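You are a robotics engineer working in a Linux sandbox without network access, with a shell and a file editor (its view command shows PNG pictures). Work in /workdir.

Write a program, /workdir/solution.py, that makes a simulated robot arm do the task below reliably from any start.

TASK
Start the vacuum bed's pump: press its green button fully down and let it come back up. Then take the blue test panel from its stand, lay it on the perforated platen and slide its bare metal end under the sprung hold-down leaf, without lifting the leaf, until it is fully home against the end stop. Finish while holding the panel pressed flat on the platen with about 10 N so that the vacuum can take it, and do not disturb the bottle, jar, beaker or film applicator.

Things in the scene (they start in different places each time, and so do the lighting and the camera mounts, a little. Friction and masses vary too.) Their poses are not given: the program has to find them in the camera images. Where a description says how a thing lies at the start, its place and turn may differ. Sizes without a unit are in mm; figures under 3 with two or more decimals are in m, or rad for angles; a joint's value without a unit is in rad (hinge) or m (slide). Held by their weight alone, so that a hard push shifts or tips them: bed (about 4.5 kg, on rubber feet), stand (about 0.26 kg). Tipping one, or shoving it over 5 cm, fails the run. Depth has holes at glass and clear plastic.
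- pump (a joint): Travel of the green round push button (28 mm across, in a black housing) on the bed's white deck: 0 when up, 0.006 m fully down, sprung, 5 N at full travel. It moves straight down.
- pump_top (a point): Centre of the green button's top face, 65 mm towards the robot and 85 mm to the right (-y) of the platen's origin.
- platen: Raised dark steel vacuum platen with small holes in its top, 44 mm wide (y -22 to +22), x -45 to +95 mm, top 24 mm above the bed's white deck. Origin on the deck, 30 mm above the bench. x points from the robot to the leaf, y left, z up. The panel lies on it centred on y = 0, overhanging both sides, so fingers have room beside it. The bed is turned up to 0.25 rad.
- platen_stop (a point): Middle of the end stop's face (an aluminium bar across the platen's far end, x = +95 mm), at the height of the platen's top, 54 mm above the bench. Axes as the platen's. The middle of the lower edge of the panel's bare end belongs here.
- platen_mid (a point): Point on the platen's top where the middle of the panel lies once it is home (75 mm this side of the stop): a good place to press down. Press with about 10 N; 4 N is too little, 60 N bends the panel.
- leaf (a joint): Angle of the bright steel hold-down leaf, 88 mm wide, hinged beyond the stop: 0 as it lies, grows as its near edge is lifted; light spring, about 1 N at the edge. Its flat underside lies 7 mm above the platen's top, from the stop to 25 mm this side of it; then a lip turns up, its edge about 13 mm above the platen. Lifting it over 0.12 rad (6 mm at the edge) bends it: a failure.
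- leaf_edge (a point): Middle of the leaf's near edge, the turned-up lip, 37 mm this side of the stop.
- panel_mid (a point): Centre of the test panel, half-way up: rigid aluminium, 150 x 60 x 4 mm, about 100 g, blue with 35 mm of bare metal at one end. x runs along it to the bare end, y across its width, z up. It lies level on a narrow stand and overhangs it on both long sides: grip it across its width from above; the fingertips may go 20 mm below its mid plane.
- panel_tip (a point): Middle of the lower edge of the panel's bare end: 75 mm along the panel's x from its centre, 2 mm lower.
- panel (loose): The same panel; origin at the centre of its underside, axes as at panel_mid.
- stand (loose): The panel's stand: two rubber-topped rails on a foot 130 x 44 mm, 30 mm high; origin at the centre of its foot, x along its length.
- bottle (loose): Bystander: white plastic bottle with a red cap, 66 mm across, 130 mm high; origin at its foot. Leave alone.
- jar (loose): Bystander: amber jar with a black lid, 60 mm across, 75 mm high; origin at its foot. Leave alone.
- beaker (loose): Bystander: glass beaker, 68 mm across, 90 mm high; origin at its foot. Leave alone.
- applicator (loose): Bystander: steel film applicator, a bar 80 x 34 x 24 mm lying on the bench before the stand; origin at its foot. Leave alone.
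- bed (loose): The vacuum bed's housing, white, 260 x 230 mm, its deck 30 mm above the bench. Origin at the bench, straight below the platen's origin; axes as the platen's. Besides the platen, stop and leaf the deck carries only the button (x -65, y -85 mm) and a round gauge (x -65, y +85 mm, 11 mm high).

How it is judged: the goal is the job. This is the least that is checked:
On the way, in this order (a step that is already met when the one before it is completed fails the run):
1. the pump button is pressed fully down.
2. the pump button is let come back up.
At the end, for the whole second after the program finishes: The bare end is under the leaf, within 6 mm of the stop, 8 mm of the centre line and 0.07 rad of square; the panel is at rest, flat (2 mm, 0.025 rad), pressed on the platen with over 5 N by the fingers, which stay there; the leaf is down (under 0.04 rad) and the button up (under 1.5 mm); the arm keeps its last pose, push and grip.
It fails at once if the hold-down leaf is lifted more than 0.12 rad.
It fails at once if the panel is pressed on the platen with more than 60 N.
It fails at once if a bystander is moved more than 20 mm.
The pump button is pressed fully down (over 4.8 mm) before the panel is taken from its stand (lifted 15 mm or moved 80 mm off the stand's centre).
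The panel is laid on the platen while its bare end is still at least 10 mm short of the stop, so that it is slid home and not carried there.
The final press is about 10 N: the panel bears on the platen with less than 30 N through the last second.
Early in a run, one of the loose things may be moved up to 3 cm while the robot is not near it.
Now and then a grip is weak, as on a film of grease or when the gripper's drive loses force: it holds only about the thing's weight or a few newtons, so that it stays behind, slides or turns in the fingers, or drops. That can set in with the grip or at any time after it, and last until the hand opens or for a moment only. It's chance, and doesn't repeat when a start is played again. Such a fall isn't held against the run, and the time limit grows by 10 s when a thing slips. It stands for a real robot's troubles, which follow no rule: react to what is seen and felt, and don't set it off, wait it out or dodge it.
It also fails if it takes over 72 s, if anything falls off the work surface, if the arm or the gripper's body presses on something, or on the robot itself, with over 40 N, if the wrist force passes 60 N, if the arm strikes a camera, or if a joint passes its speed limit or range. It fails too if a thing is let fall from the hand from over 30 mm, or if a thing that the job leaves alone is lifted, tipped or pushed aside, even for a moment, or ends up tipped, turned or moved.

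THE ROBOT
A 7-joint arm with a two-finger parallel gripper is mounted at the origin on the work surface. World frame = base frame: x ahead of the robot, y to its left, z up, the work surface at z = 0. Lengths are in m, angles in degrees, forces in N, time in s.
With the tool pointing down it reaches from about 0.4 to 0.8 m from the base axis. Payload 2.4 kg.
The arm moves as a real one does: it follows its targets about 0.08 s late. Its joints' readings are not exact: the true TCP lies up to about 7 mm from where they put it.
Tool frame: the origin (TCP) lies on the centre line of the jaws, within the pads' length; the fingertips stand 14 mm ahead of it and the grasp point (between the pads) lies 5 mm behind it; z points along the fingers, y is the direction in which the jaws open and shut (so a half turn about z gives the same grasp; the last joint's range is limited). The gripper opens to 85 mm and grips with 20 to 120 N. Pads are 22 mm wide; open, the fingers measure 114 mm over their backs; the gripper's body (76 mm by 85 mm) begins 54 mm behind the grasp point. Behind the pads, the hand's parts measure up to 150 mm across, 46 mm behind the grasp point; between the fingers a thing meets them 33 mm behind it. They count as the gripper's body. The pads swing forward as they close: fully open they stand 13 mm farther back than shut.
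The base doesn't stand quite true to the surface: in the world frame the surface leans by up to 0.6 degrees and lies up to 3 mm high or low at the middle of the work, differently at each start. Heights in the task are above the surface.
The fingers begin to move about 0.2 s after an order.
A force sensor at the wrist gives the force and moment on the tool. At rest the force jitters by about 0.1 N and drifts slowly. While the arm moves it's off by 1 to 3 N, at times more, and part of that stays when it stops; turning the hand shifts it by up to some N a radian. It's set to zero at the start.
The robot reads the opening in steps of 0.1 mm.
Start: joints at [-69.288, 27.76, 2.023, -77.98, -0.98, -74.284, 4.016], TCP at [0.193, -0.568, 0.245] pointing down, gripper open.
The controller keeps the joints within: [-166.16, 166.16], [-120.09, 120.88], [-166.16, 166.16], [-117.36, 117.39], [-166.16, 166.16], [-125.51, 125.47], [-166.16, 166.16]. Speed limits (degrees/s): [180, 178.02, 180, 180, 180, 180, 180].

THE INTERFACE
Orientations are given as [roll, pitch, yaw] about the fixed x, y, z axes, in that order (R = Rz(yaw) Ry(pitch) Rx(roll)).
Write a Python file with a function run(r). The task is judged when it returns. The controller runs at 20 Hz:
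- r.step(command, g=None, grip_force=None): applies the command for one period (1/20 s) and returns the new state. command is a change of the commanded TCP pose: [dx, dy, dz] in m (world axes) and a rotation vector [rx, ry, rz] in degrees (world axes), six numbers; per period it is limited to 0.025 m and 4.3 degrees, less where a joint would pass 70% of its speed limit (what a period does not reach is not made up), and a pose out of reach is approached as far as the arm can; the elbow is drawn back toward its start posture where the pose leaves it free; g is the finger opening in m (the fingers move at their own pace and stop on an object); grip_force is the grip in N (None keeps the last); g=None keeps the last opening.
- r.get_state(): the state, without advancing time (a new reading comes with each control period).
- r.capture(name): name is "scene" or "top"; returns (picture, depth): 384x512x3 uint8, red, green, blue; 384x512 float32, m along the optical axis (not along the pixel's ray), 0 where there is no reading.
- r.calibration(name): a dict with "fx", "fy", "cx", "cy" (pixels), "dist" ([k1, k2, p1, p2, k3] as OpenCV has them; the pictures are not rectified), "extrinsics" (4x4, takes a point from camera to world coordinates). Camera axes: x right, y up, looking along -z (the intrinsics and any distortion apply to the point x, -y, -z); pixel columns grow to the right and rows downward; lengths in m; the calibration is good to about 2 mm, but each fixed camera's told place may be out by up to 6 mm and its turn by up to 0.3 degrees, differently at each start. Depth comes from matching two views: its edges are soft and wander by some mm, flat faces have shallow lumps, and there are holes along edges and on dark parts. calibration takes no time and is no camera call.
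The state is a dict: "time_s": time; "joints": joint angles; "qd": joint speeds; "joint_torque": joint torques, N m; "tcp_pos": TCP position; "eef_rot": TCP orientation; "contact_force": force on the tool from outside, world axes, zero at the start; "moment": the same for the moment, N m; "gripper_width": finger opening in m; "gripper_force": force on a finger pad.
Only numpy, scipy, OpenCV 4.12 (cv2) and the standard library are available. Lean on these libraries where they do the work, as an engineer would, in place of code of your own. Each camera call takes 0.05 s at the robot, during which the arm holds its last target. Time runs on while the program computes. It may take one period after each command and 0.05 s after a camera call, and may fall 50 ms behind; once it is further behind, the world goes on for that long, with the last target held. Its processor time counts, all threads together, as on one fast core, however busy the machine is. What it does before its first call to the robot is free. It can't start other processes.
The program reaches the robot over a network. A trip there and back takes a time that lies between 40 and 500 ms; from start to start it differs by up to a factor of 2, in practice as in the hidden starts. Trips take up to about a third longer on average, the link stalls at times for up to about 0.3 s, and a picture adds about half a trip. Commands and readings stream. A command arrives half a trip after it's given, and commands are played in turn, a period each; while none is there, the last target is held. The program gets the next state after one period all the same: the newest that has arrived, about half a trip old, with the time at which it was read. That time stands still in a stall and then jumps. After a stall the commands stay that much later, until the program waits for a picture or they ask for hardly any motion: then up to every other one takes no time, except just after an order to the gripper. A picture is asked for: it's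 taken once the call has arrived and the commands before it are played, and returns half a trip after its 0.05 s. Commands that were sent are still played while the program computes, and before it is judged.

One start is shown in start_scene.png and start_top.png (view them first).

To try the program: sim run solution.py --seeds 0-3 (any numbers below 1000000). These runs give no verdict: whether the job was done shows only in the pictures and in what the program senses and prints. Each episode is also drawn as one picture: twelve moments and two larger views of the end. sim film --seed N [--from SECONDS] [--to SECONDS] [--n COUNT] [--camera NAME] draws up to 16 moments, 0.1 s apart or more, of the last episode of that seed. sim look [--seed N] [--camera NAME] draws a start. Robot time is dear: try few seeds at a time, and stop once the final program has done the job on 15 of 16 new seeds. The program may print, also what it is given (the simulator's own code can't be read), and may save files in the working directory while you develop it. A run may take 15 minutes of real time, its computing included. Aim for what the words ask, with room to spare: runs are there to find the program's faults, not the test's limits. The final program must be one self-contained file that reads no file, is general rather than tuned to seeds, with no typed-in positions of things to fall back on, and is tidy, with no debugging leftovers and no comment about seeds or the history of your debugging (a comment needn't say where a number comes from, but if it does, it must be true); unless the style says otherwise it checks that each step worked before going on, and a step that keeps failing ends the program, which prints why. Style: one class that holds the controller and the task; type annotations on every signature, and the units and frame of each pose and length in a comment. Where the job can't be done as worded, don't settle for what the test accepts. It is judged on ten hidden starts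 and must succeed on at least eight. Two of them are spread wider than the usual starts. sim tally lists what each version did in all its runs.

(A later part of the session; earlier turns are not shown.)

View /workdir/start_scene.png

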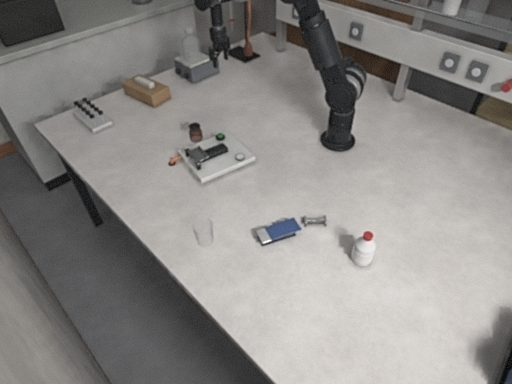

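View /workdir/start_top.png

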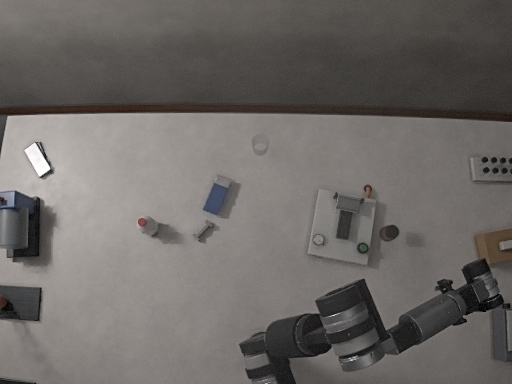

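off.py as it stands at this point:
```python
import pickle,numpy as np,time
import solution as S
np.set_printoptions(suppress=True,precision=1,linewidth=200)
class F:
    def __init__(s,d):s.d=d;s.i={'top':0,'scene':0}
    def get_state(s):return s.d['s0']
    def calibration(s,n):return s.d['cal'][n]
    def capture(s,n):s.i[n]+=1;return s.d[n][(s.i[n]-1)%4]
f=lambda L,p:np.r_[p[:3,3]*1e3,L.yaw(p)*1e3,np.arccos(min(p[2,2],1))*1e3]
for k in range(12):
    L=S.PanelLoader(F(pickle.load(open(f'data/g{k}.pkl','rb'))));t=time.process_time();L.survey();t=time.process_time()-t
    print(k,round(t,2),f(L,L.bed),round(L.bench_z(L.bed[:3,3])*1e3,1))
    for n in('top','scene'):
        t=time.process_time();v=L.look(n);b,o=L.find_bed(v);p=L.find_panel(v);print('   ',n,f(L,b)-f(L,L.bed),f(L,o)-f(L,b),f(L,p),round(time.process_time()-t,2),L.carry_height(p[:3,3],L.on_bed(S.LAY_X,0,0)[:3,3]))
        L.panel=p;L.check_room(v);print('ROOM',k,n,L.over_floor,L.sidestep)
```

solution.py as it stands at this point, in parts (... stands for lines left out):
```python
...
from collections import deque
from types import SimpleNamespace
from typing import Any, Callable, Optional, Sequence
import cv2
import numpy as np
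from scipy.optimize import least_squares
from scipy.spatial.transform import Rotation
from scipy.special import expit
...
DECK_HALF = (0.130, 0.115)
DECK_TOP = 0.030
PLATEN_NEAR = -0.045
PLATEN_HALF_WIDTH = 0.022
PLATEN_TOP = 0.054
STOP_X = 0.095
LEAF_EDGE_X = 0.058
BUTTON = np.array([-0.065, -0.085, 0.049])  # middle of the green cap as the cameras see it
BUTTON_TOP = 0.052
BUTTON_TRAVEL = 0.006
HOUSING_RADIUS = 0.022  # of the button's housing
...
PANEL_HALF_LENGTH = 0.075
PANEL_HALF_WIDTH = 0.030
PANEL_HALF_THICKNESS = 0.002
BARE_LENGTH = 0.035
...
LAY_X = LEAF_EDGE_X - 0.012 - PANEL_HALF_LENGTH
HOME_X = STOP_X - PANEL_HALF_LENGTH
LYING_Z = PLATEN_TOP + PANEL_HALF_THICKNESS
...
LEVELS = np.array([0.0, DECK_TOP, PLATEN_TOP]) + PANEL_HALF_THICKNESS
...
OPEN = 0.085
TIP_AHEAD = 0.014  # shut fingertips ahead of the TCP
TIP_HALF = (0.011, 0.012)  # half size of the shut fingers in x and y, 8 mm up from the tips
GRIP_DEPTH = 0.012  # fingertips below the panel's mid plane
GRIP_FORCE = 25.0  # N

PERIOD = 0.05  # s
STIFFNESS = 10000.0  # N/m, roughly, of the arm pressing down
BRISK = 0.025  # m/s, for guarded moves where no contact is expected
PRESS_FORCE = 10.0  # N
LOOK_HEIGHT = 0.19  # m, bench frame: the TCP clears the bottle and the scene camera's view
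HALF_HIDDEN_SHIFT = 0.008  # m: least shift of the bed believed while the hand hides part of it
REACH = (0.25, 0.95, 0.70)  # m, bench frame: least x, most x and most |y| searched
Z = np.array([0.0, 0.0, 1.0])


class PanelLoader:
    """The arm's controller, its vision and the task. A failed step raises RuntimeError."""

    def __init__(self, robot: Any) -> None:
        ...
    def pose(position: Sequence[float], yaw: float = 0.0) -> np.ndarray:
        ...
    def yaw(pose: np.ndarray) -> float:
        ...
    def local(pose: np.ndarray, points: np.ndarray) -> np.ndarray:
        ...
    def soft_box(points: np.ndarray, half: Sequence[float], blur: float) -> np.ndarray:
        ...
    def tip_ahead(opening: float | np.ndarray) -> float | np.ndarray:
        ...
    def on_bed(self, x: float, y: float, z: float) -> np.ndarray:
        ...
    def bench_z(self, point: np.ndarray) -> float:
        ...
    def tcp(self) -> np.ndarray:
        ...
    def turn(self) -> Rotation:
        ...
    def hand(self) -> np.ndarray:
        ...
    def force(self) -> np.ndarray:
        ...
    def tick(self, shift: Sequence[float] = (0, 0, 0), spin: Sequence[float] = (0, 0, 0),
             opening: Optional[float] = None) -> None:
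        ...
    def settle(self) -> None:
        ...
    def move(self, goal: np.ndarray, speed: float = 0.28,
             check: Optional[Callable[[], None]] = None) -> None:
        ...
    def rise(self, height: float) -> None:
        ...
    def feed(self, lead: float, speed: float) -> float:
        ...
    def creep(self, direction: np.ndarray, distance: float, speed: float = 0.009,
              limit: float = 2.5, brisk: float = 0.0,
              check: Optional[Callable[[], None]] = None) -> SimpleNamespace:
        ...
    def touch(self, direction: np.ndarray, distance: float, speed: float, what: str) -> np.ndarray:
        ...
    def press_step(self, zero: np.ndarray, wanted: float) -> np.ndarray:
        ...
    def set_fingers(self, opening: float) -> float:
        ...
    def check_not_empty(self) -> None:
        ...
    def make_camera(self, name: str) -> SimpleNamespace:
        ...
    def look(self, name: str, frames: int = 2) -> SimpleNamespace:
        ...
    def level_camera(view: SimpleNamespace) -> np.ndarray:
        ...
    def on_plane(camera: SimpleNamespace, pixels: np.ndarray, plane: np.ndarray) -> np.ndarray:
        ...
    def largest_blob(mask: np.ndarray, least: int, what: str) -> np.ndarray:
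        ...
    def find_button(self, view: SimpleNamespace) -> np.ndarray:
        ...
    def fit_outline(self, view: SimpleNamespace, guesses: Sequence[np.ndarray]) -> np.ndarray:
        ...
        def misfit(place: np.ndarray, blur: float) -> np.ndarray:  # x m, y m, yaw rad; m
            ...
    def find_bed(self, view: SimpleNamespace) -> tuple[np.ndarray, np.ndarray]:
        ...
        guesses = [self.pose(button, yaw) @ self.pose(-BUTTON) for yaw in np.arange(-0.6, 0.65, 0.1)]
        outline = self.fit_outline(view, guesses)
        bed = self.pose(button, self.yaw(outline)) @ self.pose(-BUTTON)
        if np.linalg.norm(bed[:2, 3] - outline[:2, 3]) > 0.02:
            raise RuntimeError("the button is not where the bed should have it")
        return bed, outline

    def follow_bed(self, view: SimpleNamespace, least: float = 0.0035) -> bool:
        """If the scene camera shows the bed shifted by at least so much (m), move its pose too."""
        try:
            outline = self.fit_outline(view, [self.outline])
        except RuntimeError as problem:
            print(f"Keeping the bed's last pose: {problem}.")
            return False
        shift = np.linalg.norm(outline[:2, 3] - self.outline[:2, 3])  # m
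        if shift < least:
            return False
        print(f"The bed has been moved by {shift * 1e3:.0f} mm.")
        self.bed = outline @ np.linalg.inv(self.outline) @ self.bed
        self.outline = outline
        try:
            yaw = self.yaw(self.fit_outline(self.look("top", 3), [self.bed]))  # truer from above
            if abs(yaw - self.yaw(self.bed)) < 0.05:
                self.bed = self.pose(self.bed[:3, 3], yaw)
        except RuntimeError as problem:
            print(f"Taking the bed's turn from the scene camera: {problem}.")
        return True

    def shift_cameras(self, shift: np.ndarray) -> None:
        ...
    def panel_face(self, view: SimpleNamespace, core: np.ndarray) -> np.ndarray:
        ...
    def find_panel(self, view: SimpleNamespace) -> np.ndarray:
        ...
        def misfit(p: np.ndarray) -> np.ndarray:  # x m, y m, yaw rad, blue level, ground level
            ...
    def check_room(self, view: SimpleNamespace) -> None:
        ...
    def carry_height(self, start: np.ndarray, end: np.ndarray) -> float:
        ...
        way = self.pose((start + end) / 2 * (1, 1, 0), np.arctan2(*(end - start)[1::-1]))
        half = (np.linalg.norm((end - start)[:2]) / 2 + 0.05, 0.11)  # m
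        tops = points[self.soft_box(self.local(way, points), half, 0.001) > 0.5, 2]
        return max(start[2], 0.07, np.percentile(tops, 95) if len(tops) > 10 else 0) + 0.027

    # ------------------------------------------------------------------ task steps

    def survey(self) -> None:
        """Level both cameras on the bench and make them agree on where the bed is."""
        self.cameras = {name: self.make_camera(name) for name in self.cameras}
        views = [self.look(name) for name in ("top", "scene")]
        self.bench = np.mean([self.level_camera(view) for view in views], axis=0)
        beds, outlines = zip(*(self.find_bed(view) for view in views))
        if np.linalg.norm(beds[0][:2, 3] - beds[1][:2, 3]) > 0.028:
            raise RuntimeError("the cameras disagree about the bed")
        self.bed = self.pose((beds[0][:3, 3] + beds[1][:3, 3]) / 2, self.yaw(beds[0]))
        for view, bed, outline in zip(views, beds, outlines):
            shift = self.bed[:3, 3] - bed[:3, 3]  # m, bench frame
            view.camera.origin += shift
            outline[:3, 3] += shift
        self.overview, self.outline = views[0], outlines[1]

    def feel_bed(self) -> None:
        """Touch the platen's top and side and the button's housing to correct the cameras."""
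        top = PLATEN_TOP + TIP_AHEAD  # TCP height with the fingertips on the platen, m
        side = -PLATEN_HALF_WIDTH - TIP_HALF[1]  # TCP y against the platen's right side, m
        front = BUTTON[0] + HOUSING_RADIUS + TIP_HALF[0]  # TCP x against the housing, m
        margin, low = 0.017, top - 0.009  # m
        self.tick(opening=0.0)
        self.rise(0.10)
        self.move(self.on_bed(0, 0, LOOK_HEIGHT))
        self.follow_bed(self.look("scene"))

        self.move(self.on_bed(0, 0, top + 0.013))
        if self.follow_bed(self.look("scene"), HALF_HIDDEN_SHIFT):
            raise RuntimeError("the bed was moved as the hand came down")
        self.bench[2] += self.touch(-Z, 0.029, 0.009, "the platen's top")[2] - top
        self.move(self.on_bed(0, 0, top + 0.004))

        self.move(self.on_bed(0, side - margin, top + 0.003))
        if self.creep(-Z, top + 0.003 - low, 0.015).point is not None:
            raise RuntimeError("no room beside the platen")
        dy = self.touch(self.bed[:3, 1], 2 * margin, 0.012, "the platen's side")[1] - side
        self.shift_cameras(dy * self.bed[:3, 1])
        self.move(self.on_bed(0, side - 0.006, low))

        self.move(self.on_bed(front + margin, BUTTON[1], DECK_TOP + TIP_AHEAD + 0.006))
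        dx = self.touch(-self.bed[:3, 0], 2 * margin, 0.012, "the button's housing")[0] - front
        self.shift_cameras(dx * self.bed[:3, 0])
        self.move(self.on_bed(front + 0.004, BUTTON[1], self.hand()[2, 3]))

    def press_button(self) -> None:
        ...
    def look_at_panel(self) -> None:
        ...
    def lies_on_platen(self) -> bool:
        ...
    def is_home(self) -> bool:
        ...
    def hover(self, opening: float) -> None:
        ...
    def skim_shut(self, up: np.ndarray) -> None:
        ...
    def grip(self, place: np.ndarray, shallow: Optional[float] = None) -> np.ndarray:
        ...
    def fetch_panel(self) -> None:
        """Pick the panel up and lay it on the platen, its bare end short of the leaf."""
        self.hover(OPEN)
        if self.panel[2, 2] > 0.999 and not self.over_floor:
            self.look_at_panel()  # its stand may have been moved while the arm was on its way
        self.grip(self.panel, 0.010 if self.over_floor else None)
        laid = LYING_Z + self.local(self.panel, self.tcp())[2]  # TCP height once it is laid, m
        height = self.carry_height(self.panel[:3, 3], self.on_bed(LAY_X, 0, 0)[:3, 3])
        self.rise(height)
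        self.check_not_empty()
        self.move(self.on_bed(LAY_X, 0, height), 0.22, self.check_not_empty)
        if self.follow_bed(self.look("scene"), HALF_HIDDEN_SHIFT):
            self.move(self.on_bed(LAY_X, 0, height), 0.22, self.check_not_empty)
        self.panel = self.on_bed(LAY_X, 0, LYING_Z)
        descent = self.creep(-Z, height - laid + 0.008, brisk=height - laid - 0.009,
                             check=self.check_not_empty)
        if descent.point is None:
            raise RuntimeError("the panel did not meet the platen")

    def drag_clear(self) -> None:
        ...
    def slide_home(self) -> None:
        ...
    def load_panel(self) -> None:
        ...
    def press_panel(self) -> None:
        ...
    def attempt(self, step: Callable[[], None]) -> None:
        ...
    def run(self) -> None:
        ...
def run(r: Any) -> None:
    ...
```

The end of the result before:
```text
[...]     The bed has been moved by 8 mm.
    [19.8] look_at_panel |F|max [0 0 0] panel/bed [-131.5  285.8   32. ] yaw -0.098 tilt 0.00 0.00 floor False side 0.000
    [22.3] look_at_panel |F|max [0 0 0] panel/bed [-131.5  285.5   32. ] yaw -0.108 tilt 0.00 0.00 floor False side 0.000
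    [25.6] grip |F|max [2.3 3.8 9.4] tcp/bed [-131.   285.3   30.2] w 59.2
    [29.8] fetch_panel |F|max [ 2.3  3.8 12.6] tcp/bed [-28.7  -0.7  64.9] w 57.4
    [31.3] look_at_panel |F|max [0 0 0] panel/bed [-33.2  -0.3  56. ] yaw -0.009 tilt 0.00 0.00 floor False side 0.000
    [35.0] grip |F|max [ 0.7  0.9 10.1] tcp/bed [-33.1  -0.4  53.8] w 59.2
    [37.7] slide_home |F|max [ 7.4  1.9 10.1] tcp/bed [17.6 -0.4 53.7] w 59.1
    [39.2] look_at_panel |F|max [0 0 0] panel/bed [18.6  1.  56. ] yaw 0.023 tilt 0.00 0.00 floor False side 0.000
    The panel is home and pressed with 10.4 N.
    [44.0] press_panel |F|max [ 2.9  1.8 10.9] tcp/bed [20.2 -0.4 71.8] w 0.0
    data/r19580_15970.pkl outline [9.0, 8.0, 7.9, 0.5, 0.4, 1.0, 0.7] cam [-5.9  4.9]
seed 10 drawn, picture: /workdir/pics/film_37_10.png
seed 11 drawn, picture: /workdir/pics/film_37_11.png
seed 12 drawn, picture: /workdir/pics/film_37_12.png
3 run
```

```bash
cd /workdir; python3 - <<'E'
s=open('solution.py').read()
def rep(a,b):
    global s
    assert s.count(a)==1,a
    s=s.replace(a,b)
def between(a,b,new):
    global s
    assert s.count(a)==1 and s.count(b)==1,(a,b)
    s=s[:s.index(a)]+new+s[s.index(b):]
rep("HALF_HIDDEN_SHIFT = 0.008  # m: least shift of the bed believed while the hand hides part of it\n","")
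rep('''view: SimpleNamespace, least: float = 0.0035) -> bool:
        """If the scene camera shows the bed shifted by at least so much (m), move its pose too."""''','''view: SimpleNamespace) -> bool:
        """Whether the scene camera's view shows the bed shifted; if so, its pose follows."""''')
rep("if shift < least:","if shift < 0.003:")
rep('''        self.move(self.on_bed(0, 0, LOOK_HEIGHT))
        self.follow_bed(self.look("scene"))

        self.move(self.on_bed(0, 0, top + 0.013))
        if self.follow_bed(self.look("scene"), HALF_HIDDEN_SHIFT):
            raise RuntimeError("the bed was moved as the hand came down")
''','''        self.move(self.on_bed(0, 0, LOOK_HEIGHT))
        self.follow_bed(self.look("scene"))

        self.move_over_bed(0, top + 0.013)
''')
rep('''        self.move(self.on_bed(LAY_X, 0, height), 0.22, self.check_not_empty)
        if self.follow_bed(self.look("scene"), HALF_HIDDEN_SHIFT):
            self.move(self.on_bed(LAY_X, 0, height), 0.22, self.check_not_empty)
''','''        self.move_over_bed(LAY_X, height, self.check_not_empty)
''')
rep('''    def feel_bed(''','''    def move_over_bed(self, x: float, z: float, check: Optional[Callable[[], None]] = None) -> None:
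        """Go to a point over the centre line (m, bed frame), again if the bed has shifted."""
        for _ in range(4):
            self.move(self.on_bed(x, 0, z), 0.22, check)
            if not self.follow_bed(self.look("scene")):
                return

    def feel_bed(''')
rep('''on its way
''','''on its way
            self.hover(OPEN)
''')
between("    def survey(","    def move_over_bed(",'''    def survey(self) -> None:
        """Level both cameras on the bench and make them agree on where the bed is."""
        self.cameras = {name: self.make_camera(name) for name in self.cameras}
        self.overview, scene = self.look("top"), self.look("scene")
        self.bench = (self.level_camera(self.overview) + self.level_camera(scene)) / 2
        self.bed, self.outline = self.find_bed(scene)
        try:
            from_above = self.find_bed(self.overview)[0]
        except RuntimeError as problem:
            print(f"Placing the bed by the scene camera alone: {problem}.")
            return
        apart = from_above[:3, 3] - self.bed[:3, 3]  # m, bench frame
        if np.linalg.norm(apart) > 0.035:
            raise RuntimeError("the cameras disagree about the bed")
        # The scene camera is to see the button where the bed, turned as seen from above, has it.
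        button = self.on_bed(*BUTTON)[:3, 3]
        self.bed = self.pose(button, self.yaw(from_above)) @ self.pose(-BUTTON)
        apart = from_above[:3, 3] - self.bed[:3, 3]
        self.cameras["top"].origin -= apart
        self.shift_cameras(apart / 2)

''')
s=s.replace('''        apart = from_above[:3, 3] - self.bed[:3, 3]  # m, bench frame
        if np.linalg.norm(apart) > 0.035:
            raise RuntimeError("the cameras disagree about the bed")
        # The scene camera is to see the button where the bed, turned as seen from above, has it.
        button = self.on_bed(*BUTTON)[:3, 3]
        self.bed = self.pose(button, self.yaw(from_above)) @ self.pose(-BUTTON)
        apart = from_above[:3, 3] - self.bed[:3, 3]
''','''        button = self.on_bed(*BUTTON)[:3, 3]  # m, bench frame
        self.bed = self.pose(button, self.yaw(from_above)) @ self.pose(-BUTTON)
        apart = from_above[:3, 3] - self.bed[:3, 3]  # m, bench frame
        if np.linalg.norm(apart) > 0.035:
            raise RuntimeError("the cameras disagree about the bed")
''')
open('solution.py','w').write(s)
E
cat > off2.py <<'E'
exec(open('off.py').read().split('for k in')[0])
import copy
for k in range(12):
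    d=pickle.load(open(f'data/g{k}.pkl','rb'));ref=None;out=[]
    for gain in([1,1,1],[.55,.55,.55],[1.35,1.35,1.35],[.9,1,1.13],[1.12,1,.85],[.93,1.08,.95],[.62,.55,.6]):
        e=copy.copy(d)
        for n in('top','scene'):e[n]=[((p*np.array(gain)).clip(0,255).astype(np.uint8),z) for p,z in d[n]]
        try:
            L=S.PanelLoader(F(e));L.survey();L.look_at_panel();v=np.r_[f(L,L.bed)[[0,1]],f(L,L.panel)[[0,1]],f(L,L.panel)[3]/10,L.sidestep*1e3]
            if ref is None:ref=v
            out.append(round(abs(v-ref).max(),1))
        except Exception as x:out.append(repr(x))
    # bed following from a 3 cm / 0.1 rad wrong pose
    L=S.PanelLoader(F(d));L.survey();v=L.look('scene');o=L.fit_outline(v,[L.outline]);w=0
    for a in range(8):w=max(w,np.abs(f(L,L.fit_outline(v,[o@L.pose((.033*np.cos(a*.785),.033*np.sin(a*.785),0),.1*(-1)**a)]))-f(L,o))[:2].max())
    print(k,ref,out,round(w,1))
E
python3 off2.py; cat solution.py; awk 'length>100' solution.py
```

```text
Turning to the top camera: the blue patch is not shaped like the panel.
Turning to the top camera: cannot see the blue panel.
0 [ 561.9  122.3  563.  -199.1   15.1    0. ] [np.float64(0.0), np.float64(0.0), np.float64(0.1), 'AttributeError("\'F\' object has no attribute \'step\'")', 'AttributeError("\'F\' object has no attribute \'step\'")', np.float64(0.0), np.float64(0.2)] 0.0
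Turning to the top camera: the blue patch is not shaped like the panel.
1 [ 424.4 -162.7  593.7  248.7   24.     0. ] [np.float64(0.0), np.float64(0.1), np.float64(0.2), np.float64(2.6), 'AttributeError("\'F\' object has no attribute \'step\'")', np.float64(0.2), np.float64(0.3)] 0.0
Turning to the top camera: cannot see the blue panel.
2 [ 537.5  192.2  633.6 -123.5  -34.5    0. ] [np.float64(0.0), np.float64(0.1), np.float64(0.1), np.float64(2.8), 'AttributeError("\'F\' object has no attribute \'step\'")', np.float64(0.1), np.float64(0.2)] 0.0
Turning to the top camera: cannot see the blue panel.
3 [ 553.8  220.2  566.  -216.7    0.9    0. ] [np.float64(0.0), np.float64(0.1), np.float64(0.0), np.float64(3.6), 'AttributeError("\'F\' object has no attribute \'step\'")', np.float64(0.2), np.float64(0.4)] 0.0
Turning to the top camera: the blue patch is not shaped like the panel.
4 [ 478.6 -121.6  619.8   86.6  -34.4    0. ] [np.float64(0.0), np.float64(0.0), np.float64(0.2), np.float64(2.6), 'AttributeError("\'F\' object has no attribute \'step\'")', np.float64(0.2), np.float64(0.3)] 0.0
Turning to the top camera: the blue patch is not shaped like the panel.
5 [ 480.8 -265.   492.2  156.7  -13.3    0. ] [np.float64(0.0), np.float64(0.1), np.float64(0.0), np.float64(1.9), 'AttributeError("\'F\' object has no attribute \'step\'")', np.float64(0.2), np.float64(0.3)] 0.0
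Turning to the top camera: the panel lies askew.
Turning to the top camera: cannot see the blue panel.
6 [ 490.8  263.   548.5 -139.1   20.1    0. ] [np.float64(0.0), np.float64(0.1), np.float64(0.1), 'AttributeError("\'F\' object has no attribute \'step\'")', 'AttributeError("\'F\' object has no attribute \'step\'")', np.float64(0.3), np.float64(0.5)] 0.0
Turning to the top camera: cannot see the blue panel.
7 [ 433.  -142.3  591.2  107.5   -2.9    0. ] [np.float64(0.0), np.float64(0.1), np.float64(0.1), np.float64(2.5), 'AttributeError("\'F\' object has no attribute \'step\'")', np.float64(0.2), np.float64(0.2)] 0.0
Turning to the top camera: cannot see the blue panel.
8 [ 431.2  308.2  549.3 -106.7   25.1    0. ] [np.float64(0.0), np.float64(0.1), np.float64(0.2), np.float64(3.0), 'AttributeError("\'F\' object has no attribute \'step\'")', np.float64(0.1), np.float64(0.1)] 0.0
Turning to the top camera: the blue patch is not shaped like the panel.
9 [ 484.3 -178.4  619.1   70.3  -21.9    0. ] [np.float64(0.0), np.float64(0.1), np.float64(0.1), np.float64(2.4), 'AttributeError("\'F\' object has no attribute \'step\'")', np.float64(0.2), np.float64(0.3)] 0.0
Turning to the top camera: cannot see the blue panel.
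10 [ 499.9  137.7  487.3 -291.7  -19.5    0. ] [np.float64(0.0), np.float64(0.1), np.float64(0.1), np.float64(2.4), 'AttributeError("\'F\' object has no attribute \'step\'")', np.float64(0.2), np.float64(0.2)] 0.0
Turning to the top camera: the blue patch is not shaped like the panel.
11 [ 563.3  103.2  616.5 -186.   -53.6    0. ] [np.float64(0.0), np.float64(0.1), np.float64(0.0), np.float64(3.3), 'AttributeError("\'F\' object has no attribute \'step\'")', np.float64(0.2), np.float64(0.3)] 0.0
"""Start the vacuum bed's pump, load the test panel under the leaf and press it flat.

The cameras find the bed and the panel. Touching the platen ties the cameras to the arm's
own readings. The panel is then handled in a look-and-act loop: wherever it is seen, the
next action follows from that, so a slip or a drop is put right by the same steps.

Units: m, rad, N and s, unless a comment says otherwise. Poses are 4x4 matrices.
Frames:
  world  the robot's base frame, as its readings give it
  bench  x and y of the world frame, z the height above the work surface
  bed    origin on the bench below the platen's origin, x towards the leaf, y left, z up
  panel  origin at the panel's centre, x towards its bare end, z out of its top face
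  hand   at the TCP, x along the pads, y across the jaws, z pointing back from the fingers
"""
from collections import deque
from types import SimpleNamespace
from typing import Any, Callable, Optional, Sequence

import cv2
import numpy as np
from scipy.optimize import least_squares
from scipy.spatial.transform import Rotation
from scipy.special import expit

# Bed (m, bed frame).
DECK_HALF = (0.130, 0.115)
DECK_TOP = 0.030
PLATEN_NEAR = -0.045
PLATEN_HALF_WIDTH = 0.022
PLATEN_TOP = 0.054
STOP_X = 0.095
LEAF_EDGE_X = 0.058
BUTTON = np.array([-0.065, -0.085, 0.049])  # middle of the green cap as the cameras see it
BUTTON_TOP = 0.052
BUTTON_TRAVEL = 0.006
HOUSING_RADIUS = 0.022  # of the button's housing

# Panel (m, panel frame).
PANEL_HALF_LENGTH = 0.075
PANEL_HALF_WIDTH = 0.030
PANEL_HALF_THICKNESS = 0.002
BARE_LENGTH = 0.035

# The panel's centre when it is laid down and when it is home (m, bed frame).
LAY_X = LEAF_EDGE_X - 0.012 - PANEL_HALF_LENGTH
HOME_X = STOP_X - PANEL_HALF_LENGTH
LYING_Z = PLATEN_TOP + PANEL_HALF_THICKNESS
# Heights at which the panel's centre lies level: bench, stand or deck, platen (m, bench frame).
LEVELS = np.array([0.0, DECK_TOP, PLATEN_TOP]) + PANEL_HALF_THICKNESS

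# Gripper (m, hand frame).
OPEN = 0.085
TIP_AHEAD = 0.014  # shut fingertips ahead of the TCP
TIP_HALF = (0.011, 0.012)  # half size of the shut fingers in x and y, 8 mm up from the tips
GRIP_DEPTH = 0.012  # fingertips below the panel's mid plane
GRIP_FORCE = 25.0  # N

PERIOD = 0.05  # s
STIFFNESS = 10000.0  # N/m, roughly, of the arm pressing down
BRISK = 0.025  # m/s, for guarded moves where no contact is expected
PRESS_FORCE = 10.0  # N
LOOK_HEIGHT = 0.19  # m, bench frame: the TCP clears the bottle and the scene camera's view
REACH = (0.25, 0.95, 0.70)  # m, bench frame: least x, most x and most |y| searched
Z = np.array([0.0, 0.0, 1.0])


class PanelLoader:
    """The arm's controller, its vision and the task. A failed step raises RuntimeError."""

    def __init__(self, robot: Any) -> None:
        self.robot = robot
        self.state: dict = robot.get_state()
        self.target: np.ndarray = self.state["tcp_pos"].copy()  # commanded TCP, m, world
        self.target_turn: Rotation = self.turn()  # commanded hand axes, world
        self.forces: deque = deque([self.state["contact_force"]], maxlen=3)  # N, world
        self.backlog = 0  # idle periods owed to the link to catch up after a stall
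        self.bench = np.zeros(3)  # the bench lies at z = a x + b y + c, m, world
        self.cameras = {name: self.make_camera(name) for name in ("top", "scene")}
        self.bed = np.eye(4)  # m, bench frame
        self.outline = np.eye(4)  # the bed by the scene camera's depth alone, m, bench frame
        self.panel = np.eye(4)  # as last seen or held, m, bench frame
        self.stopped_at: Optional[float] = None  # panel's x as it met the stop, m, bed frame
        self.over_floor = False  # whether the fingers would meet a surface beside the panel
        self.sidestep = 0.0  # shift that would make room for the hand, m, along the panel's y
        self.overview = SimpleNamespace()  # the top camera's view of the start

    # ------------------------------------------------------------------ geometry

    @staticmethod
    def pose(position: Sequence[float], yaw: float = 0.0) -> np.ndarray:
        """A level pose at a position (m) turned by yaw (rad), in the position's frame."""
        pose = np.eye(4)
        pose[:3, :3] = Rotation.from_euler("z", yaw).as_matrix()
        pose[:3, 3] = position
        return pose

    @staticmethod
    def yaw(pose: np.ndarray) -> float:
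        """Heading (rad) of a pose's x axis in its parent frame."""
        return float(np.arctan2(pose[1, 0], pose[0, 0]))

    @staticmethod
    def local(pose: np.ndarray, points: np.ndarray) -> np.ndarray:
        """Points (m) of a pose's parent frame, expressed in the pose's own frame."""
        return (points - pose[:3, 3]) @ pose[:3, :3]

    @staticmethod
    def soft_box(points: np.ndarray, half: Sequence[float], blur: float) -> np.ndarray:
        """1 inside a centred rectangle, 0 outside, with blurred edges (all in m, one frame)."""
        return expit((np.asarray(half) - np.abs(points[..., :2])) / blur).prod(axis=-1)

    @staticmethod
    def tip_ahead(opening: float | np.ndarray) -> float | np.ndarray:
        """How far (m, hand frame) the fingertips stand ahead of the TCP at an opening (m)."""
        return TIP_AHEAD - 0.013 * (opening / OPEN) ** 2.7

    def on_bed(self, x: float, y: float, z: float) -> np.ndarray:
        """The pose (bench frame) that is square to the bed at a point (m, bed frame)."""
        return self.bed @ self.pose((x, y, z))

    def bench_z(self, point: np.ndarray) -> float:
        """World z (m) of the bench below a point (m, world or bench frame)."""
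        return float(self.bench @ (point[0], point[1], 1.0))

    # ------------------------------------------------------------------ motion

    def tcp(self) -> np.ndarray:
        """The measured TCP (m, bench frame)."""
        return self.state["tcp_pos"] - Z * self.bench_z(self.state["tcp_pos"])

    def turn(self) -> Rotation:
        """The measured hand axes (world frame)."""
        tool = Rotation.from_euler("xyz", self.state["eef_rot"], degrees=True)
        return tool * Rotation.from_euler("x", np.pi)

    def hand(self) -> np.ndarray:
        """The commanded hand pose (m, bench frame)."""
        pose = self.pose(self.target - Z * self.bench_z(self.target))
        pose[:3, :3] = self.target_turn.as_matrix()
        return pose

    def force(self) -> np.ndarray:
        """The force on the hand (N, world), averaged over the last few readings."""
        return np.mean(self.forces, axis=0)

    def tick(self, shift: Sequence[float] = (0, 0, 0), spin: Sequence[float] = (0, 0, 0),
             opening: Optional[float] = None) -> None:
        """One period: shift (m) and spin (rotation vector, rad) the target, in world axes."""
        before = self.state["time_s"]
        self.state = self.robot.step([*shift, *np.degrees(spin)], opening, GRIP_FORCE)
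        if self.state["time_s"] <= before:
            self.backlog = min(self.backlog + 2, 10)
        elif not np.any(shift):
            self.backlog = max(self.backlog - 1, 0)
        self.target = self.target + shift
        self.target_turn = Rotation.from_rotvec(spin) * self.target_turn
        self.forces.append(self.state["contact_force"])

    def settle(self) -> None:
        """Hold the target until fresh readings show the arm at rest on it."""
        still = 0
        for _ in range(30):
            before = self.state
            self.tick()
            error = np.linalg.norm(self.state["tcp_pos"] - self.target)  # m
            if self.state["time_s"] > before["time_s"]:
                moved = np.linalg.norm(self.state["tcp_pos"] - before["tcp_pos"])  # m
                still = still + 1 if moved < 0.0003 and error < 0.003 else 0
            if still >= 3:
                return
        if np.linalg.norm(self.force()) > 8.0:
            raise RuntimeError("the arm is held up by something")
        # At the edge of its reach the robot cuts orders short, so count on from where it is.
        self.target, self.target_turn = self.state["tcp_pos"].copy(), self.turn()
        if error > 0.012:
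            raise RuntimeError("the arm cannot reach its target")

    def move(self, goal: np.ndarray, speed: float = 0.28,
             check: Optional[Callable[[], None]] = None) -> None:
        """Swing the hand round the base to a pose (m, bench frame) at a mean speed (m/s)."""
        end = goal[:3, 3] + Z * self.bench_z(goal[:3, 3])  # m, world
        first, last = (np.array([np.hypot(p[0], p[1]), np.arctan2(p[1], p[0]), p[2]])
                       for p in (self.target, end))  # radius m, azimuth rad, z m
        length = np.linalg.norm((last - first) * (1, max(first[0], last[0]), 1))  # m
        spin = (Rotation.from_matrix(goal[:3, :3]) * self.target_turn.inv()).as_rotvec()
        duration = max(length / speed, np.sqrt(length / 0.22), np.linalg.norm(spin) / 0.75)
        shares = 0.5 - 0.5 * np.cos(np.linspace(0, np.pi, int(duration / PERIOD) + 3))
        for share, gain in zip(shares[1:], np.diff(shares)):
            radius, azimuth, z = first + share * (last - first)
            point = np.array([radius * np.cos(azimuth), radius * np.sin(azimuth), z])
            self.tick(point - self.target, spin * gain)
            if check:
                check()

    def rise(self, height: float) -> None:
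        """Take the TCP straight up to at least a height (m, bench frame), hand upright."""
        hand = self.hand()
        if hand[2, 2] < 0.995:
            self.move(hand @ self.pose(0.04 * Z))
            hand = self.hand()
        self.move(self.pose((*hand[:2, 3], max(height, hand[2, 3])), self.yaw(hand)))

    def feed(self, lead: float, speed: float) -> float:
        """One period's advance (m) at a speed (m/s), given the target's lead (m) on the TCP.

        It pauses while the link catches up, and when the arm falls a quarter of a second
        behind, so that late readings cannot let a contact force grow far.
        """
        if self.backlog:
            return 0.0
        return float(np.clip(0.25 * speed + 0.0005 - lead, 0.0001, speed * PERIOD))

    def creep(self, direction: np.ndarray, distance: float, speed: float = 0.009,
              limit: float = 2.5, brisk: float = 0.0,
              check: Optional[Callable[[], None]] = None) -> SimpleNamespace:
        """Advance along a direction (world) until a force (N) resists or a distance (m) is done.

        The first brisk m of the way are covered faster than speed (m/s). Returns the contact
        point (TCP, m, bench frame; None without contact), the force reading before the move
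        (N, world) and a trace of (advance m, resisting force N).
        """
        self.settle()
        start, start_target = self.state["tcp_pos"], self.target
        result = SimpleNamespace(point=None, zero=self.force(), trace=[])
        for _ in range(300):
            advance = (self.state["tcp_pos"] - start) @ direction
            ordered = (self.target - start_target) @ direction
            resistance = (result.zero - self.state["contact_force"]) @ direction
            result.trace.append((advance, resistance))
            if resistance > limit:
                result.point = self.tcp()
                break
            if ordered > distance - 1e-6 and advance > distance - 0.002:
                break
            step = self.feed(ordered - advance, BRISK if ordered < brisk else speed)
            self.tick(direction * min(step, distance - ordered))
< truncated lines 263-510 >
...       points = np.vstack([view.points[view.in_reach & (view.points[..., 2] > 0.07)], glass])
        points = points[(points[:, 2] < 0.15)]
        way = self.pose((start + end) / 2 * (1, 1, 0), np.arctan2(*(end - start)[1::-1]))
        half = (np.linalg.norm((end - start)[:2]) / 2 + 0.05, 0.11)  # m
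        tops = points[self.soft_box(self.local(way, points), half, 0.001) > 0.5, 2]
        return max(start[2], 0.07, np.percentile(tops, 95) if len(tops) > 10 else 0) + 0.027

    # ------------------------------------------------------------------ task steps

    def survey(self) -> None:
        """Level both cameras on the bench and make them agree on where the bed is."""
        self.cameras = {name: self.make_camera(name) for name in self.cameras}
        self.overview, scene = self.look("top"), self.look("scene")
        self.bench = (self.level_camera(self.overview) + self.level_camera(scene)) / 2
        self.bed, self.outline = self.find_bed(scene)
        try:
            from_above = self.find_bed(self.overview)[0]
        except RuntimeError as problem:
            print(f"Placing the bed by the scene camera alone: {problem}.")
            return
        button = self.on_bed(*BUTTON)[:3, 3]  # m, bench frame
        self.bed = self.pose(button, self.yaw(from_above)) @ self.pose(-BUTTON)
        apart = from_above[:3, 3] - self.bed[:3, 3]  # m, bench frame
        if np.linalg.norm(apart) > 0.035:
            raise RuntimeError("the cameras disagree about the bed")
        self.cameras["top"].origin -= apart
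        self.shift_cameras(apart / 2)

    def move_over_bed(self, x: float, z: float, check: Optional[Callable[[], None]] = None) -> None:
        """Go to a point over the centre line (m, bed frame), again if the bed has shifted."""
        for _ in range(4):
            self.move(self.on_bed(x, 0, z), 0.22, check)
            if not self.follow_bed(self.look("scene")):
                return

    def feel_bed(self) -> None:
        """Touch the platen's top and side and the button's housing to correct the cameras."""
        top = PLATEN_TOP + TIP_AHEAD  # TCP height with the fingertips on the platen, m
        side = -PLATEN_HALF_WIDTH - TIP_HALF[1]  # TCP y against the platen's right side, m
        front = BUTTON[0] + HOUSING_RADIUS + TIP_HALF[0]  # TCP x against the housing, m
        margin, low = 0.017, top - 0.009  # m
        self.tick(opening=0.0)
        self.rise(0.10)
        self.move(self.on_bed(0, 0, LOOK_HEIGHT))
        self.follow_bed(self.look("scene"))

        self.move_over_bed(0, top + 0.013)
        self.bench[2] += self.touch(-Z, 0.029, 0.009, "the platen's top")[2] - top
        self.move(self.on_bed(0, 0, top + 0.004))

        self.move(self.on_bed(0, side - margin, top + 0.003))
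        if self.creep(-Z, top + 0.003 - low, 0.015).point is not None:
            raise RuntimeError("no room beside the platen")
        dy = self.touch(self.bed[:3, 1], 2 * margin, 0.012, "the platen's side")[1] - side
        self.shift_cameras(dy * self.bed[:3, 1])
        self.move(self.on_bed(0, side - 0.006, low))

        self.move(self.on_bed(front + margin, BUTTON[1], DECK_TOP + TIP_AHEAD + 0.006))
        dx = self.touch(-self.bed[:3, 0], 2 * margin, 0.012, "the button's housing")[0] - front
        self.shift_cameras(dx * self.bed[:3, 0])
        self.move(self.on_bed(front + 0.004, BUTTON[1], self.hand()[2, 3]))

    def press_button(self) -> None:
        """Push the button to its end stop, feeling its spring on the way down and back."""
        above = BUTTON_TOP + TIP_AHEAD + 0.005  # TCP height, m
        self.rise(above + 0.002)
        self.move(self.on_bed(*BUTTON[:2], above))
        push = self.creep(-Z, 0.017, 0.007, limit=7.5)
        advance, resistance = np.transpose(push.trace)
        if push.point is None or advance[-1] - advance[resistance < 1.2][-1] < 0.0045:
            raise RuntimeError("the button did not go fully down")
        for _ in range(4):
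            self.tick()
        self.move(self.pose(push.point + Z * BUTTON_TRAVEL / 2, self.yaw(self.bed)))
        self.settle()
        if self.force()[2] - push.zero[2] < 1.0:
            raise RuntimeError("the button did not come back up")

    def look_at_panel(self) -> None:
        """With the hand empty and raised, update the panel's and the bed's poses."""
        view = self.look("scene")
        self.follow_bed(view)
        try:
            self.panel = self.find_panel(view)
            if self.panel[2, 2] < 0.999:
                raise RuntimeError("the panel lies askew")
        except RuntimeError as problem:
            print(f"Turning to the top camera: {problem}.")
            azimuth = np.arctan2(self.panel[1, 3], self.panel[0, 3])
            azimuth -= np.copysign(0.65, azimuth)
            self.move(self.pose((0, 0, LOOK_HEIGHT), azimuth) @ self.pose((0.45, 0, 0)))
            view = self.look("top")
            self.panel = self.find_panel(view)
        self.check_room(view)

    def lies_on_platen(self) -> bool:
        """Whether the panel was last seen flat on the platen, pointing towards the stop."""
        panel = np.linalg.inv(self.bed) @ self.panel
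        x, y, z = panel[:3, 3]  # m, bed frame
        return bool(PLATEN_NEAR - 0.005 < x < HOME_X + 0.010 and abs(y) < PLATEN_HALF_WIDTH + 0.003
                    and abs(z - LYING_Z) < 0.005 and panel[2, 2] > 0.999
                    and abs(self.yaw(panel)) < 0.5)

    def is_home(self) -> bool:
        """Whether the panel is seen where the stop was felt, centred and square."""
        if self.stopped_at is None or not self.lies_on_platen():
            return False
        panel = np.linalg.inv(self.bed) @ self.panel  # m, bed frame
        return bool(panel[0, 3] > self.stopped_at - 0.003 and abs(panel[1, 3]) < 0.006
                    and abs(self.yaw(panel)) < 0.06)

    def hover(self, opening: float) -> None:
        """Bring the raised hand over the panel, setting the fingers' opening (m) on the way."""
        self.tick(opening=opening)
        self.move(self.pose((*self.panel[:2, 3], LOOK_HEIGHT), self.yaw(self.panel)))
        if abs(self.state["gripper_width"] - opening) > 0.003:
            if abs(self.set_fingers(opening) - opening) > 0.003:
                raise RuntimeError("the fingers do not follow their order")

    def skim_shut(self, up: np.ndarray) -> None:
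        """Close to the panel's width, backing off along up (world) as the pads swing forward."""
        openings = np.linspace(OPEN, 2 * PANEL_HALF_WIDTH - 0.001, 19)  # m
        late = np.zeros(2)  # the fingers answer about two periods later than the arm
        lifts = np.concatenate([late, np.diff(self.tip_ahead(openings))])  # m
        for index, lift in enumerate(lifts):
            self.tick(up * lift, opening=openings[min(index + 1, len(openings) - 1)])

    def grip(self, place: np.ndarray, shallow: Optional[float] = None) -> np.ndarray:
        """Grip the panel at a pose in its mid plane (m, bench frame).

        For a shallow grip the fingertips go down by that much (m below the mid plane) or to
        just above the floor, and keep that height as they close. Returns the force reading
        (N, world) from before they touched anything.
        """
        up = place[:3, 2]
        if place[2, 2] < 0.999:
            self.move(place @ self.pose(0.08 * Z))
        clear = 0.009 if shallow is None else 0.035  # open fingertips above the mid plane, m
        self.move(place @ self.pose((self.tip_ahead(OPEN) + clear) * Z))
        swing = self.tip_ahead(2 * PANEL_HALF_WIDTH) - self.tip_ahead(OPEN)  # m
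        depth = GRIP_DEPTH - swing if shallow is None else shallow  # of the open fingertips, m
        descent = self.creep(-up, clear + depth, 0.012, brisk=clear - 0.009)
        if descent.point is not None:
            if self.local(place, descent.point)[2] - self.tip_ahead(OPEN) > 0.006:
                raise RuntimeError("the fingers are blocked above the panel")
            hand = self.hand()
            hand[:3, 3] = descent.point - 0.0004 * up  # the arm rests about 1 mm above a target
            self.move(hand)
        if descent.point is not None or shallow is not None:
            self.skim_shut(up)
        opening = self.set_fingers(0.0)
        if abs(opening - 2 * PANEL_HALF_WIDTH) > 0.006:
            raise RuntimeError(f"the fingers shut to {opening * 1e3:.0f} mm, not on the panel")
        return descent.zero

    def fetch_panel(self) -> None:
        """Pick the panel up and lay it on the platen, its bare end short of the leaf."""
        self.hover(OPEN)
        if self.panel[2, 2] > 0.999 and not self.over_floor:
            self.look_at_panel()  # its stand may have been moved while the arm was on its way
            self.hover(OPEN)
        self.grip(self.panel, 0.010 if self.over_floor else None)
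        laid = LYING_Z + self.local(self.panel, self.tcp())[2]  # TCP height once it is laid, m
        height = self.carry_height(self.panel[:3, 3], self.on_bed(LAY_X, 0, 0)[:3, 3])
        self.rise(height)
        self.check_not_empty()
        self.move_over_bed(LAY_X, height, self.check_not_empty)
        self.panel = self.on_bed(LAY_X, 0, LYING_Z)
        descent = self.creep(-Z, height - laid + 0.008, brisk=height - laid - 0.009,
                             check=self.check_not_empty)
        if descent.point is None:
            raise RuntimeError("the panel did not meet the platen")

    def drag_clear(self) -> None:
        """With shut fingertips on its face, drag the panel to where it can be gripped."""
        away = self.pose((0, 0, 0), self.yaw(self.panel))[:3, 1] * np.sign(self.sidestep)  # world
        self.hover(0.0)
        self.move(self.pose(self.panel[:3, 3] + 0.008 * away + (TIP_AHEAD + 0.018) * Z,
                            self.yaw(self.panel)))
        contact = self.creep(-Z, 0.030, 0.012)
        if contact.point is None:
            raise RuntimeError("felt nothing at the panel's face")
        for _ in range(160):
            push = self.state["contact_force"] - contact.zero  # N, world
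            if (self.tcp() - contact.point) @ away > abs(self.sidestep):
                return
            if -push @ away > 15.0:
                break
            if push[2] < 2.0:
                self.tick(-Z * self.feed(self.state["tcp_pos"][2] - self.target[2], 0.012))
            else:
                lead = (self.target - self.state["tcp_pos"]) @ away  # m
                self.tick(self.press_step(contact.zero, 6.0) + away * self.feed(lead, 0.02))
        raise RuntimeError("the panel does not come clear")

    def slide_home(self) -> None:
        """Grip the lying panel, centre it and slide it lightly up to the stop."""
        panel = np.linalg.inv(self.bed) @ self.panel
        x, y = panel[:2, 3]  # m, bed frame
        self.hover(OPEN)
        if abs(y) < 0.007 and abs(self.yaw(panel)) < 0.12:  # shutting the fingers centres it
            zero = self.grip(self.on_bed(x, 0, LYING_Z))
        else:  # the fingers have to stay above the platen
            zero = self.grip(self.panel, PANEL_HALF_THICKNESS - 0.0005)
            self.move(self.on_bed(x, 0, self.hand()[2, 3]), 0.02)
            self.settle()
        forward, gap = self.bed[:3, 0], HOME_X - x  # world; m
        start, start_target = self.state["tcp_pos"], self.target
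        for _ in range(200):
            advance = (self.state["tcp_pos"] - start) @ forward
            ordered = (self.target - start_target) @ forward
            push = self.state["contact_force"] - zero  # N, world
            if -push @ forward > 3.5 + 0.6 * max(push[2], 0):
                if advance < gap - 0.010:
                    raise RuntimeError("the panel is blocked short of the stop")
                self.stopped_at = x + advance
                return
            if advance > gap + 0.010:
                break
            self.check_not_empty()
            sink = self.press_step(zero, 2.0)
            sink[2] = max(sink[2], start_target[2] - 0.003 - self.target[2])
            speed = 0.025 if ordered < gap - 0.008 else 0.010  # m/s
            self.tick(sink + forward * self.feed(ordered - advance, speed))
        raise RuntimeError("the end stop was not felt")

    def load_panel(self) -> None:
        """Look and act until the panel is seen home."""
        for _ in range(8):
            self.rise(LOOK_HEIGHT)
            self.attempt(self.look_at_panel)
            if self.is_home():
                return
            self.stopped_at = None
            if self.lies_on_platen():
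                action = self.slide_home
            else:
                action = self.drag_clear if self.sidestep else self.fetch_panel
            try:
                action()
            except RuntimeError as problem:
                print(f"{action.__name__}: {problem}.")
            if self.state["gripper_width"] > 0.002:
                self.set_fingers(OPEN)
        raise RuntimeError("the panel could not be brought home")

    def press_panel(self) -> None:
        """Press on the panel's middle with the shut fingertips and keep the force."""
        top = LYING_Z + PANEL_HALF_THICKNESS + TIP_AHEAD  # TCP height at contact, m
        self.tick(opening=0.0)
        self.move(self.on_bed(HOME_X, 0, top + 0.006))
        contact = self.creep(-Z, 0.012, 0.005, limit=4.0)
        if contact.point is None or abs(contact.point[2] - top) > 0.003:
            raise RuntimeError("the panel's top is not at the height of a flat panel")
        steady = 0
        for _ in range(100):
            before = self.state["time_s"]
            pressing = self.force()[2] - contact.zero[2]  # N
            if abs(pressing - PRESS_FORCE) < 1.0:
                self.tick()
                steady += self.state["time_s"] > before
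            else:
                self.tick(self.press_step(contact.zero, PRESS_FORCE))
                steady = 0
            if steady >= 10:
                print(f"The panel is home and pressed with {pressing:.1f} N.")
                return
        raise RuntimeError("the press did not settle")

    def attempt(self, step: Callable[[], None]) -> None:
        """Run a step, up to three times."""
        for _ in range(3):
            try:
                return step()
            except RuntimeError as problem:
                print(f"{step.__name__}: {problem}.")
        raise RuntimeError(f"{step.__name__} keeps failing")

    def run(self) -> None:
        """Do the whole task, or stop and say why."""
        try:
            for step in (self.survey, self.feel_bed, self.press_button):
                self.attempt(step)
            self.load_panel()
            self.attempt(self.press_panel)
        except RuntimeError as problem:
            print(f"Stopped: {problem}.")


def run(r: Any) -> None:
    """Entry point."""
    PanelLoader(r).run()
        guesses = [self.pose(button, yaw) @ self.pose(-BUTTON) for yaw in np.arange(-0.6, 0.65, 0.1)]
```

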